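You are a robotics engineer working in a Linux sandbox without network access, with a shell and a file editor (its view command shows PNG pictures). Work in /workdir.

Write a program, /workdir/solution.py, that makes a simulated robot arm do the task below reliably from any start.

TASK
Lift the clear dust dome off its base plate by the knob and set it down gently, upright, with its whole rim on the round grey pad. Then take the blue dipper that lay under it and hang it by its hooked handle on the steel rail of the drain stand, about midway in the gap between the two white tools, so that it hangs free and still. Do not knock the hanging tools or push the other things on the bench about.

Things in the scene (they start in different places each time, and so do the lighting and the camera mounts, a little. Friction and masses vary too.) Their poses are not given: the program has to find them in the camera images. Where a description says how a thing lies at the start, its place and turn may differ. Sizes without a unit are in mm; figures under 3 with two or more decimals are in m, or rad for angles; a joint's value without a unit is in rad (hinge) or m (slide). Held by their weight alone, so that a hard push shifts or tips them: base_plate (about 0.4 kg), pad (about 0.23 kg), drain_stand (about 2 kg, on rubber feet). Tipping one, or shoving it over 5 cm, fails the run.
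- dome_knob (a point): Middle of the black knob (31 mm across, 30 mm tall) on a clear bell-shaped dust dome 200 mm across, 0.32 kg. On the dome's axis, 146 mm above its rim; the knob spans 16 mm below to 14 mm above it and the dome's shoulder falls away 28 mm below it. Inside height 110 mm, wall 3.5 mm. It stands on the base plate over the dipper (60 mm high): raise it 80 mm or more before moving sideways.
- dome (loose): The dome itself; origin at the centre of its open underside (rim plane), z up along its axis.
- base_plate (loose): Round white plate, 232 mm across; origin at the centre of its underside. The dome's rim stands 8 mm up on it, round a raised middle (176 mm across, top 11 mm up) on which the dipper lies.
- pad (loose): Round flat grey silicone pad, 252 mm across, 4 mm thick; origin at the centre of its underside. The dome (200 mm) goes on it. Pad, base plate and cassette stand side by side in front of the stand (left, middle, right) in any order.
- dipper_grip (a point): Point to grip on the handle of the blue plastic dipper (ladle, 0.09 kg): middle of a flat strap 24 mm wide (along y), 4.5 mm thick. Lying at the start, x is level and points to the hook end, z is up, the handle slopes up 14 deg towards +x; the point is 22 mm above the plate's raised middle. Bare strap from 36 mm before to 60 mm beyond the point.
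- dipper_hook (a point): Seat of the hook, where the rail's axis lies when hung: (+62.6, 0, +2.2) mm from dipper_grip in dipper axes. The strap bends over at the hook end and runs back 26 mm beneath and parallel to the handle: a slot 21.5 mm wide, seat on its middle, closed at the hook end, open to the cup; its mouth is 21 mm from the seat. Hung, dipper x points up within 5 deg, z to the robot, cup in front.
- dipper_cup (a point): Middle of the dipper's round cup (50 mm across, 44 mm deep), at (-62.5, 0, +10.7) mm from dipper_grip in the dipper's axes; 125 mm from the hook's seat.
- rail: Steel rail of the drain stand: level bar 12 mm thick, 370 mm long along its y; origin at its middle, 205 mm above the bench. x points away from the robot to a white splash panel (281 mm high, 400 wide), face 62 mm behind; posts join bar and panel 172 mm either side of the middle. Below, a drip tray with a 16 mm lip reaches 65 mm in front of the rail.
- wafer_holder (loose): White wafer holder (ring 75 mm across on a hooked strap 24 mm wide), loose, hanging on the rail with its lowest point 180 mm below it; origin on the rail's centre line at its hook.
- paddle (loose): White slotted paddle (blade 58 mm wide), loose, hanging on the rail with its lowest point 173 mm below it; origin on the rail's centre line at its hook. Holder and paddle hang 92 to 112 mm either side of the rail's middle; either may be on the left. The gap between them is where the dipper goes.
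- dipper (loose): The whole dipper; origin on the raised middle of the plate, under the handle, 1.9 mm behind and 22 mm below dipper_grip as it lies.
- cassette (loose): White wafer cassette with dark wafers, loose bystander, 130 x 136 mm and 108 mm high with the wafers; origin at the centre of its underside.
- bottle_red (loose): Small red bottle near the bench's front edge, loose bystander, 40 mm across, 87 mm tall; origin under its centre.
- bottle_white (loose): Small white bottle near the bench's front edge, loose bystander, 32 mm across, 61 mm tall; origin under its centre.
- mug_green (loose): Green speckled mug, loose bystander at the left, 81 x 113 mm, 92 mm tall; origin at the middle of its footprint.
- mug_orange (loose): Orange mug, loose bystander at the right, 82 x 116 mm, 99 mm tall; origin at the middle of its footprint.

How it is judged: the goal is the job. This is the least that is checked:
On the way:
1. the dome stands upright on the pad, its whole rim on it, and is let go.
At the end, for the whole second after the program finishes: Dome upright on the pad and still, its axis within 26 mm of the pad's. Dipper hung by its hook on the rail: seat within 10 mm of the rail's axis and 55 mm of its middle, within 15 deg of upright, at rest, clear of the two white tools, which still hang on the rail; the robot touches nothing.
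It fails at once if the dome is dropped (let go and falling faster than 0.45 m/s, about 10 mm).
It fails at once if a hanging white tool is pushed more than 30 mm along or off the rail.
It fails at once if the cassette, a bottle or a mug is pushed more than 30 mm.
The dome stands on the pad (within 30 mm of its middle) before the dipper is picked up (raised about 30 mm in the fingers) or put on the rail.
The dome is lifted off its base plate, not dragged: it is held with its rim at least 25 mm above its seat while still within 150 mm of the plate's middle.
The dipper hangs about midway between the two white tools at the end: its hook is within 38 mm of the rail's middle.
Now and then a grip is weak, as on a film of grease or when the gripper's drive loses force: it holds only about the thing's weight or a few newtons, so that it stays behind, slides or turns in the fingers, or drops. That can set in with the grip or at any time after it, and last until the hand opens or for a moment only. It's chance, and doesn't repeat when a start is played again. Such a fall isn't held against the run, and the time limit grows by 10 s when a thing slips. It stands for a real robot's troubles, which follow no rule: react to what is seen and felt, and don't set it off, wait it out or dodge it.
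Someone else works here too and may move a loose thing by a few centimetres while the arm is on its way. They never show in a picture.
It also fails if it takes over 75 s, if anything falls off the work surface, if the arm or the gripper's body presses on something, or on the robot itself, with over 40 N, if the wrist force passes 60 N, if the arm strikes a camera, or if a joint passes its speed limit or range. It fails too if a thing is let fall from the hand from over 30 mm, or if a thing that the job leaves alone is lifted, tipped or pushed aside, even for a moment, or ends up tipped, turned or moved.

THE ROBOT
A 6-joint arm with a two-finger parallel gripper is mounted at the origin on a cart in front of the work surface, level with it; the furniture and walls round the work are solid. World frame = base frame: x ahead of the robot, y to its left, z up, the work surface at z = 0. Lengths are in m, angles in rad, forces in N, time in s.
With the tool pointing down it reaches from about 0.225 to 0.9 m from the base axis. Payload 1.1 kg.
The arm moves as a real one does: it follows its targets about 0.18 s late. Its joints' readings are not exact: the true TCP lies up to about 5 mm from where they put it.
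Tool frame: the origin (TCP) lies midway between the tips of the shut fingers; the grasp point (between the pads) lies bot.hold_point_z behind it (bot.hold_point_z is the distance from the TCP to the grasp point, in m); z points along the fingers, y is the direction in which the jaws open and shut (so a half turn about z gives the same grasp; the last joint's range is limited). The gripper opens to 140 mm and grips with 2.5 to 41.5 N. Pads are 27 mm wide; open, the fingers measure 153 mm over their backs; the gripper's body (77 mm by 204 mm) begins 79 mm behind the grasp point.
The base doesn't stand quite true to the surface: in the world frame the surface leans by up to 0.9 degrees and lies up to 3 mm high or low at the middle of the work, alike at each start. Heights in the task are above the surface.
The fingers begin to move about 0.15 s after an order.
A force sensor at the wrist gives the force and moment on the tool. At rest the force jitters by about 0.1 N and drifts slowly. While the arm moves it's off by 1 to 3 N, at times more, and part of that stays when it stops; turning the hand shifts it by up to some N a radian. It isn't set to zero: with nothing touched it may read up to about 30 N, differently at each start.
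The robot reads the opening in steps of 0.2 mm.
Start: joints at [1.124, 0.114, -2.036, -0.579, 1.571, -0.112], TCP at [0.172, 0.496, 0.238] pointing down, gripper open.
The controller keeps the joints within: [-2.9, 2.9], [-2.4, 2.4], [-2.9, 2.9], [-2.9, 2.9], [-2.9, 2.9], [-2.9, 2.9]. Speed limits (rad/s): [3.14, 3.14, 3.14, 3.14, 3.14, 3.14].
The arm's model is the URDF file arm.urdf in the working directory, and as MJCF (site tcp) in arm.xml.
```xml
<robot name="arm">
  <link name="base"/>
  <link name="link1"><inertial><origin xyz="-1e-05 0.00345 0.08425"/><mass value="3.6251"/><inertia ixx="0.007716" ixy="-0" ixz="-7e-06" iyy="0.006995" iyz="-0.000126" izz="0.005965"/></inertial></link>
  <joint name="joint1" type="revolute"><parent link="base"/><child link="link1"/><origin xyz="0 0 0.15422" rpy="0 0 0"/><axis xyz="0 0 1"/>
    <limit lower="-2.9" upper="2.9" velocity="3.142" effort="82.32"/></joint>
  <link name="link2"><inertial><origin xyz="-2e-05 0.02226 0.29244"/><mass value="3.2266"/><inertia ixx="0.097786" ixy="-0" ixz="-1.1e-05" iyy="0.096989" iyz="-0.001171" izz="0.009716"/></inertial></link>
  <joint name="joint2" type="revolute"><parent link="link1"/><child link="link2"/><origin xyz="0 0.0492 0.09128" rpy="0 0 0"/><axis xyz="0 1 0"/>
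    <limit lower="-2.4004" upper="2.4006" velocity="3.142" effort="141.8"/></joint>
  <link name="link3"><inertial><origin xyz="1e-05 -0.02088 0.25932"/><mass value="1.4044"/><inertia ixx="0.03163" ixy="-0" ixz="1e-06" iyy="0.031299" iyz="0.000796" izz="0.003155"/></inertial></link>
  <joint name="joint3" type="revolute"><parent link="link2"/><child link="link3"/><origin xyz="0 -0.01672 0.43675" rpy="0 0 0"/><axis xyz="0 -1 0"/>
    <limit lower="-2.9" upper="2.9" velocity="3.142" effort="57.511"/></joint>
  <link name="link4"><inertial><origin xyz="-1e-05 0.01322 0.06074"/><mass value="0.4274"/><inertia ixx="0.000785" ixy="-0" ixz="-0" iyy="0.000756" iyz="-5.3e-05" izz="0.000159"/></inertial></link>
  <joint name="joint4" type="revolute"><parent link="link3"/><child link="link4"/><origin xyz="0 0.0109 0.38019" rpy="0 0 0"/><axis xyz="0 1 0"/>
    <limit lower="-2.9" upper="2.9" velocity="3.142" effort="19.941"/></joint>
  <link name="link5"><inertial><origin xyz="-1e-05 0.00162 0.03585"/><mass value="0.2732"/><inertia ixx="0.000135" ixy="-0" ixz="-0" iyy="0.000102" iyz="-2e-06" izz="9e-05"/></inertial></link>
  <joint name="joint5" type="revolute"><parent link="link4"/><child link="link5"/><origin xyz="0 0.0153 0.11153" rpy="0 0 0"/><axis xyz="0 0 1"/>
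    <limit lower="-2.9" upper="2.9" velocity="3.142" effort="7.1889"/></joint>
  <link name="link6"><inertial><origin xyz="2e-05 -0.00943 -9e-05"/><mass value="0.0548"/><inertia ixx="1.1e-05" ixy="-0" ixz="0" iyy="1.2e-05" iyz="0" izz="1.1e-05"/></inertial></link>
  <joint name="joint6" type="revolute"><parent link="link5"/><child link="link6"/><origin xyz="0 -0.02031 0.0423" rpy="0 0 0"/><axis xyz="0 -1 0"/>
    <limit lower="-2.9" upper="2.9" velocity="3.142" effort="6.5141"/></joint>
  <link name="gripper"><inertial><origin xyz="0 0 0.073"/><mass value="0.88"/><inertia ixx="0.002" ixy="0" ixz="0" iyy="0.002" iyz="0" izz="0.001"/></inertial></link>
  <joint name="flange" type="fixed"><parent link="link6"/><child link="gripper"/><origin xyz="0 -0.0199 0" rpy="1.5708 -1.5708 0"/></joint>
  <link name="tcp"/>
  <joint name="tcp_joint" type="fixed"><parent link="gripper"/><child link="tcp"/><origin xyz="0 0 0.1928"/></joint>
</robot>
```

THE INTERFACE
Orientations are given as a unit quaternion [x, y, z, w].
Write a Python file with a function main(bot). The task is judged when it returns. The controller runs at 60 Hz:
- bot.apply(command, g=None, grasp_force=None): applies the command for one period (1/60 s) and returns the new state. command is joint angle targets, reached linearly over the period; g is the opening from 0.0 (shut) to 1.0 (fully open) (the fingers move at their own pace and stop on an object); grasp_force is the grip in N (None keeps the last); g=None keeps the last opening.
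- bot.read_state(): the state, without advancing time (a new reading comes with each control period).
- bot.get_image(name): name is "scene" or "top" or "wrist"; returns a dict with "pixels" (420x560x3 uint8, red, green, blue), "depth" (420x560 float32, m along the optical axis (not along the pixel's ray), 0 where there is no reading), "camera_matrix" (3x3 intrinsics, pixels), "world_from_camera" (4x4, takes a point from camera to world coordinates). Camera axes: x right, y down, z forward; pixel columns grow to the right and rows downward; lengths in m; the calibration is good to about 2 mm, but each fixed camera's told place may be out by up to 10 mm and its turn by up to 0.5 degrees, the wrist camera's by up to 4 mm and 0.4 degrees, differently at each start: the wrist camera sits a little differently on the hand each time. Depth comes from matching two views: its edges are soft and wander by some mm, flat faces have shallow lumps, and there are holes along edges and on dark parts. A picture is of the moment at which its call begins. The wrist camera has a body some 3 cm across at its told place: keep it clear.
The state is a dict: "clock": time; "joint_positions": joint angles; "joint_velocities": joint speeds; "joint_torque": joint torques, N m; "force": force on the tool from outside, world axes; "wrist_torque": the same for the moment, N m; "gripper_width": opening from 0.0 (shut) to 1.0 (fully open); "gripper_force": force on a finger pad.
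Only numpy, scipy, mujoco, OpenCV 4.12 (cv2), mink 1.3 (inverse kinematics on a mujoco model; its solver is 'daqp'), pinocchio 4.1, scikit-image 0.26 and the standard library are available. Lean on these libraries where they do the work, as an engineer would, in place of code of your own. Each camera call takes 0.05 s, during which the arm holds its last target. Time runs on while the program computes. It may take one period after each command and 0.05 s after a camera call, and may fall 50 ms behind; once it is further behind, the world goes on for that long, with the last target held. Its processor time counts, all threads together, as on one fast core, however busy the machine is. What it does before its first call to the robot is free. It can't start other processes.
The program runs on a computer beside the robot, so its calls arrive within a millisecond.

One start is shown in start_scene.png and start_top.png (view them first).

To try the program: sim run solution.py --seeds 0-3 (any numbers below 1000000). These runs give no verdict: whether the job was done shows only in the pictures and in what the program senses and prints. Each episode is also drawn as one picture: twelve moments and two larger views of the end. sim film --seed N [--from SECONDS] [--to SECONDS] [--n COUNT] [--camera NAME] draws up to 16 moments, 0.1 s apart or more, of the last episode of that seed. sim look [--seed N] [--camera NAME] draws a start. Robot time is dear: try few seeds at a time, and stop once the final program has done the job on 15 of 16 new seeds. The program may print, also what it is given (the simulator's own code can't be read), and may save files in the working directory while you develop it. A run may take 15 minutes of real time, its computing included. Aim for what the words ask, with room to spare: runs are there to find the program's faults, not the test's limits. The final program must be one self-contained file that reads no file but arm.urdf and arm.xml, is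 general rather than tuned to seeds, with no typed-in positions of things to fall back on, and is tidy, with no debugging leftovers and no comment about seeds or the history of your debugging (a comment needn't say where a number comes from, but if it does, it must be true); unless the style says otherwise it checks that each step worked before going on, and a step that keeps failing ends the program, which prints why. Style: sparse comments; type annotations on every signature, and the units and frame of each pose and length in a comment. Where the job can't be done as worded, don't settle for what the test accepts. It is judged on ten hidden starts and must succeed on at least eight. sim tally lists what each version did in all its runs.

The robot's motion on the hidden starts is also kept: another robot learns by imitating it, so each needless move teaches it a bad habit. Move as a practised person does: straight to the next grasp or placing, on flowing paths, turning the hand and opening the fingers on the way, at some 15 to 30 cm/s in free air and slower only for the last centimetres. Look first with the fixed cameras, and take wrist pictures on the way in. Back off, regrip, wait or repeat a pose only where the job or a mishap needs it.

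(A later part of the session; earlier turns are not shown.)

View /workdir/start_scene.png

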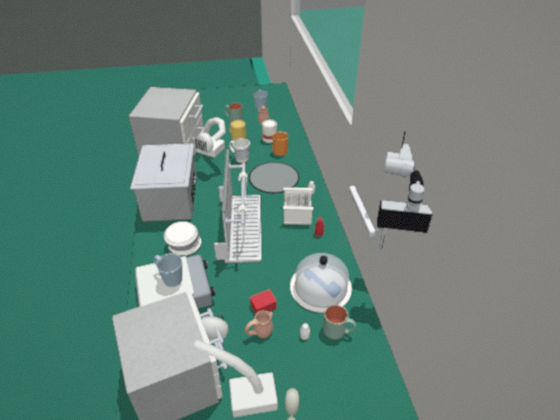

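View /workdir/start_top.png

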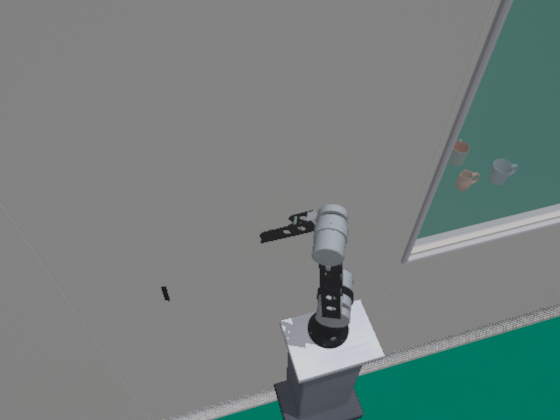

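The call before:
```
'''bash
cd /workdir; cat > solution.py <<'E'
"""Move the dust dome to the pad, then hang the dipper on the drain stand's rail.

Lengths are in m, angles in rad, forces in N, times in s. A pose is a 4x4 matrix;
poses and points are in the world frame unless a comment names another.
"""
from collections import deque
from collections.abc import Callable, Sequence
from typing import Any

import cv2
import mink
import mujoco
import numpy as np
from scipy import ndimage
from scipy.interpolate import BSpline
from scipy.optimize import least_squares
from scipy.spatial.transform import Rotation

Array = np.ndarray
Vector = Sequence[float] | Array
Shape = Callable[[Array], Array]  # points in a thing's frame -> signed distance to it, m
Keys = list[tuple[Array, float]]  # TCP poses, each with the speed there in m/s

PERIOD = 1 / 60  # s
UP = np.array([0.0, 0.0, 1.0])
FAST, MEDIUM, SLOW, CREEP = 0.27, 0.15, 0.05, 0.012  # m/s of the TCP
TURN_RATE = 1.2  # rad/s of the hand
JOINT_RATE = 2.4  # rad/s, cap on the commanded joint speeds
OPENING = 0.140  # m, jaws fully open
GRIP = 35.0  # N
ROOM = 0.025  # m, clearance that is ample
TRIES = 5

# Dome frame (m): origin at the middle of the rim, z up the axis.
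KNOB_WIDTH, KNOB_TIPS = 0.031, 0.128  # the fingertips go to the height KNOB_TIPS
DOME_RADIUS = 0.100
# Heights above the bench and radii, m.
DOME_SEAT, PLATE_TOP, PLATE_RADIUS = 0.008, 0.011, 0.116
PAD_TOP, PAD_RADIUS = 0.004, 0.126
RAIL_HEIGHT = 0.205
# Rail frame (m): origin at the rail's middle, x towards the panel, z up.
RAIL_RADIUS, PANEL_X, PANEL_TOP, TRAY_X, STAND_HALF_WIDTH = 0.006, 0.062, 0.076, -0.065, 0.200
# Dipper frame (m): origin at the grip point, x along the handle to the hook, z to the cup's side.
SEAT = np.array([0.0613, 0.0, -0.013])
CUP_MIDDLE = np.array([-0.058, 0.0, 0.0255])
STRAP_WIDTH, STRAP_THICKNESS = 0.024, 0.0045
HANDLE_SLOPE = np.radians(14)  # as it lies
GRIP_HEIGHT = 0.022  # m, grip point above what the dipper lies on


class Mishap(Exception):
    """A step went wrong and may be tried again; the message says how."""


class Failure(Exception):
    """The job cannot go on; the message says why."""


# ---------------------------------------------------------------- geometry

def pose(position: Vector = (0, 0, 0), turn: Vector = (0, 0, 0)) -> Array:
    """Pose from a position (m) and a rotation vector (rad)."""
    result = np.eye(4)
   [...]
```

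```text
0 (([0.3596, 0.2223, 0.006 ]), 0.0) (([ 0.3938, -0.0857, -0.0019]), 0.0) (([ 0.6345, -0.0268,  0.2006]), 0.033) 6 31 10 55
1 (([ 0.507 ,  0.3319, -0.0061]), 0.0) (([ 0.5079,  0.3222, -0.0076]), 0.0) (([ 0.6763, -0.0647,  0.1947]), -0.004) 4 28 9 53
2 (([ 0.5533, -0.2937, -0.0134]), 0.0) (([ 0.4235,  0.226 , -0.0178]), 0.0) (([0.6914, 0.094 , 0.1862]), 0.093) 4 24 10 54
3 (([ 0.4216, -0.2031,  0.011 ]), 0.0) (([0.4258, 0.2732, 0.0045]), 0.0) (([0.6748, 0.0199, 0.2106]), 0.069) 4 25 9 54
4 (([ 0.4162, -0.3404,  0.0233]), 0.0) (([0.4168, 0.0982, 0.0119]), 0.0) (([0.6573, 0.1097, 0.215 ]), 0.043) 5 24 9 51
5 (([ 0.5092, -0.2664,  0.0116]), 0.0) (([0.4362, 0.1759, 0.0029]), 0.0) (([0.6776, 0.0328, 0.2069]), 0.092) 4 25 9 54
6 (([ 0.4222, -0.3294,  0.0076]), 0.0) (([0.4802, 0.3958, 0.0045]), 0.0) (([0.6431, 0.0429, 0.2083]), -0.07) 4 23 8 54
7 (([0.4544, 0.0339, 0.0051]), 0.0) (([ 0.4445,  0.3854, -0.0024]), 0.0) (([ 0.6697, -0.0173,  0.2003]), 0.021) 5 26 9 54
8 (([0.4937, 0.2889, 0.0095]), 0.0) (([0.4477, 0.003 , 0.0061]), 0.0) (([0.6732, 0.0173, 0.2118]), -0.032) 4 26 10 57
9 (([ 0.4671,  0.0362, -0.0025]), 0.0) (([ 0.4201, -0.2548, -0.0107]), 0.0) (([0.702 , 0.0327, 0.1958]), 0.116) 4 24 9 56
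10 (([ 0.4147, -0.3282,  0.0024]), 0.0) (([ 0.4714, -0.0369,  0.0013]), 0.0) (([0.7008, 0.0297, 0.2046]), -0.051) 4 22 9 55
11 (([ 0.4607, -0.0647,  0.0116]), 0.0) (([0.4339, 0.2845, 0.0044]), 0.0) (([0.6731, 0.0744, 0.207 ]), 0.018) 5 27 10 56
12 (([ 0.4703, -0.0826,  0.0117]), 0.0) (([0.4205, 0.396 , 0.0059]), 0.0) (([0.6922, 0.0628, 0.2127]), 0.097) 4 27 9 54
13 (([ 0.4384, -0.4236,  0.0102]), 0.0) (([0.4143, 0.3298, 0.0007]), 0.0) None 4 24 9 55
14 (([0.5376, 0.2598, 0.0032]), 0.0) (([ 0.5352,  0.2516, -0.002 ]), 0.0) (([ 0.6772, -0.1032,  0.1995]), 0.016) 4 29 9 49
15 (([ 0.4371,  0.0367, -0.0023]), 0.0) (([ 0.51  , -0.2794, -0.0088]), 0.0) (([0.7032, 0.0033, 0.1961]), -0.015) 4 22 10 51
16 (([ 0.4429,  0.349 , -0.0037]), 0.0) (([ 0.4583,  0.0154, -0.0107]), 0.0) (([0.6901, 0.0507, 0.1935]), 0.009) 5 30 11 57
17 (([ 0.4662, -0.125 ,  0.0112]), 0.0) (([ 0.4627, -0.13  ,  0.0062]), 0.0) (([0.6936, 0.0248, 0.2097]), 0.02) 5 27 9 51
18 (([ 0.4953,  0.0807, -0.0047]), 0.0) (([ 0.412 ,  0.3601, -0.0122]), 0.0) (([ 0.6989, -0.0722,  0.1918]), -0.123) 4 24 8 50
19 (([0.4832, 0.0974, 0.0078]), 0.0) (([ 0.4492, -0.2975,  0.0036]), 0.0) (([ 0.7106, -0.0653,  0.2055]), 0.067) 4 30 10 51
20 (([ 0.456 , -0.0422,  0.0107]), 0.0) (([0.4112, 0.3949, 0.0062]), 0.0) (([ 0.6884, -0.0287,  0.2132]), -0.094) 4 25 9 52
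21 (([ 0.4109, -0.3419,  0.0036]), 0.0) (([0.456 , 0.2925, 0.0025]), 0.0) (([ 0.6701, -0.0848,  0.2057]), -0.013) 4 22 8 52
22 (([ 0.4514, -0.324 ,  0.0006]), 0.0) (([ 0.4623,  0.0414, -0.0059]), 0.0) (([ 0.6838, -0.0035,  0.1963]), -0.001) 4 21 8 51
23 (([ 0.4141,  0.2274, -0.0005]), 0.0) (([ 0.441 , -0.1109, -0.0058]), 0.0) (([ 0.6705, -0.042 ,  0.1988]), 0.08) 5 25 8 52
0 scene None None pad (([ 0.441 , -0.1109, -0.0058]), 0.0) st (([ 0.6705, -0.0422,  0.1988]), 0.08) 5 3 8 9
1 wrist None None pad None st None 4 1 4 0
2 wrist None None pad None st None 4 1 6 0
3 wrist None None pad (([ 0.4486, -0.1168,  0.0062]), 0.0) st None 4 2 7 0
4 wrist None None pad (([ 0.4463, -0.1165,  0.0053]), 0.0) st (([ 0.6772, -0.0486,  0.2065]), 0.092) 4 1 7 4
5 wrist None None pad (([ 0.4446, -0.1154,  0.005 ]), 0.0) st (([ 0.6768, -0.0482,  0.206 ]), 0.092) 5 2 7 4
6 wrist None None pad (([ 0.4454, -0.1146,  0.0051]), 0.0) st (([ 0.6772, -0.0479,  0.2062]), 0.092) 4 2 8 5
7 scene None None pad (([ 0.4359, -0.1093, -0.0051]), 0.0) st (([ 0.6706, -0.0429,  0.1987]), 0.08) 4 2 9 10
8 wrist None None pad (([ 0.4455, -0.1142,  0.0052]), 0.0) st None 4 2 8 0
9 wrist None None pad (([ 0.4454, -0.115 ,  0.005 ]), 0.0) st (([ 0.6771, -0.0477,  0.2061]), 0.092) 4 2 7 4
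10 wrist None None pad (([ 0.444 , -0.1154,  0.0048]), 0.0) st (([ 0.6766, -0.0481,  0.2058]), 0.091) 4 1 7 4
11 wrist None None pad (([ 0.4412, -0.1103,  0.004 ]), 0.0) st (([ 0.676, -0.047,  0.205]), 0.091) 4 2 7 5
12 wrist (([0.4264, 0.228 , 0.0314]), 0.711) [ 0.2374 -0.0089  0.9714] pad (([ 0.4616, -0.0925,  0.0035]), 0.0) st (([ 0.6754, -0.0436,  0.2045]), 0.091) 4 23 7 5
13 wrist None None pad (([ 0.4617, -0.0936,  0.0036]), 0.0) st (([ 0.6753, -0.0402,  0.2047]), 0.09) 4 83 7 5
14 wrist None None pad (([ 0.4625, -0.0935,  0.0037]), 0.0) st (([ 0.6756, -0.0388,  0.2049]), 0.09) 4 2 6 6
15 wrist None None pad (([ 0.4627, -0.0935,  0.0038]), 0.0) st (([ 0.6756, -0.0385,  0.2049]), 0.09) 4 2 7 5
16 scene (([0.4223, 0.2268, 0.0219]), 0.55) [0.2347 0.1791 0.9554] pad (([ 0.4609, -0.0975, -0.0055]), 0.0) st (([ 0.6701, -0.0428,  0.1985]), 0.078) 4 20 10 11
17 wrist None None pad (([ 0.4629, -0.0936,  0.0039]), 0.0) st (([ 0.6757, -0.0386,  0.205 ]), 0.09) 5 2 8 5
18 wrist None None pad (([ 0.4624, -0.0941,  0.0037]), 0.0) st (([ 0.6756, -0.0396,  0.2048]), 0.09) 4 2 8 6
19 wrist (([0.4254, 0.2276, 0.0315]), 0.718) [ 0.2396 -0.0133  0.9708] pad (([ 0.4622, -0.0956,  0.0036]), 0.0) st (([ 0.6766, -0.0528,  0.2047]), 0.091) 4 22 7 6
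20 wrist (([0.4255, 0.2266, 0.0311]), 0.721) [ 0.2368 -0.0219  0.9713] pad (([ 0.463 , -0.0977,  0.0041]), 0.0) st (([ 0.6774, -0.0569,  0.2053]), 0.091) 4 21 7 6
21 wrist (([0.4266, 0.226 , 0.0316]), 0.725) [ 0.2345 -0.0123  0.972 ] pad (([ 0.464 , -0.0988,  0.0051]), 0.0) st (([ 0.6776, -0.0489,  0.2064]), 0.091) 4 22 7 5
22 wrist (([0.4271, 0.2258, 0.032 ]), 0.721) [ 0.2402 -0.0051  0.9707] pad (([ 0.4651, -0.0987,  0.006 ]), 0.0) st (([ 0.6785, -0.0483,  0.2073]), 0.092) 4 22 7 6
23 wrist (([0.429 , 0.2243, 0.0323]), 0.667) [0.2391 0.0157 0.9709] pad (([ 0.4673, -0.0983,  0.0063]), 0.0) st (([ 0.6793, -0.0471,  0.2077]), 0.096) 4 19 9 5
24 wrist (([0.43  , 0.2256, 0.0332]), 0.688) [ 0.2463 -0.0063  0.9692] pad (([ 0.471 , -0.0975,  0.0069]), 0.0) st None 4 20 8 0
25 wrist (([0.43  , 0.2244, 0.0305]), 0.702) [ 0.2424 -0.0214  0.9699] pad None st None 4 19 8 0
26 scene (([0.421 , 0.2252, 0.0248]), 0.667) [ 0.3047 -0.19    0.9333] pad (([ 0.4606, -0.0985, -0.0059]), 0.0) st (([ 0.6704, -0.0432,  0.1975]), 0.08) 4 21 9 9
27 scene (([0.4197, 0.2261, 0.0249]), 0.531) [0.1352 0.3916 0.9102] pad (([ 0.4602, -0.0976, -0.0053]), 0.0) st (([ 0.6704, -0.0427,  0.1983]), 0.08) 4 18 9 10
None 3 None
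None 3 (([ 0.6502, -0.0314,  0.2016]), 0.052)
None 3 (([ 0.6493, -0.0306,  0.2019]), 0.052)
None 3 (([ 0.6481, -0.0213,  0.2038]), 0.051)
None 2 (([ 0.6478, -0.0209,  0.204 ]), 0.051)
None 2 (([ 0.6476, -0.0288,  0.2045]), 0.051)
None 5 (([ 0.6472, -0.0216,  0.2035]), 0.052)
(([ 0.6489, -0.0263,  0.2015]), 0.054) 8 (([ 0.6489, -0.0279,  0.2013]), 0.054)
(([ 0.6493, -0.0253,  0.2015]), 0.054) 9 (([ 0.6495, -0.0325,  0.2013]), 0.054)
(([ 0.65  , -0.0253,  0.2015]), 0.052) 7 (([ 0.6512, -0.0383,  0.2018]), 0.053)
(([ 0.6503, -0.0253,  0.2021]), 0.054) 9 (([ 0.6507, -0.0341,  0.202 ]), 0.053)
None 7 None
None 6 (([ 0.6516, -0.0359,  0.2042]), 0.052)
None 6 None
```

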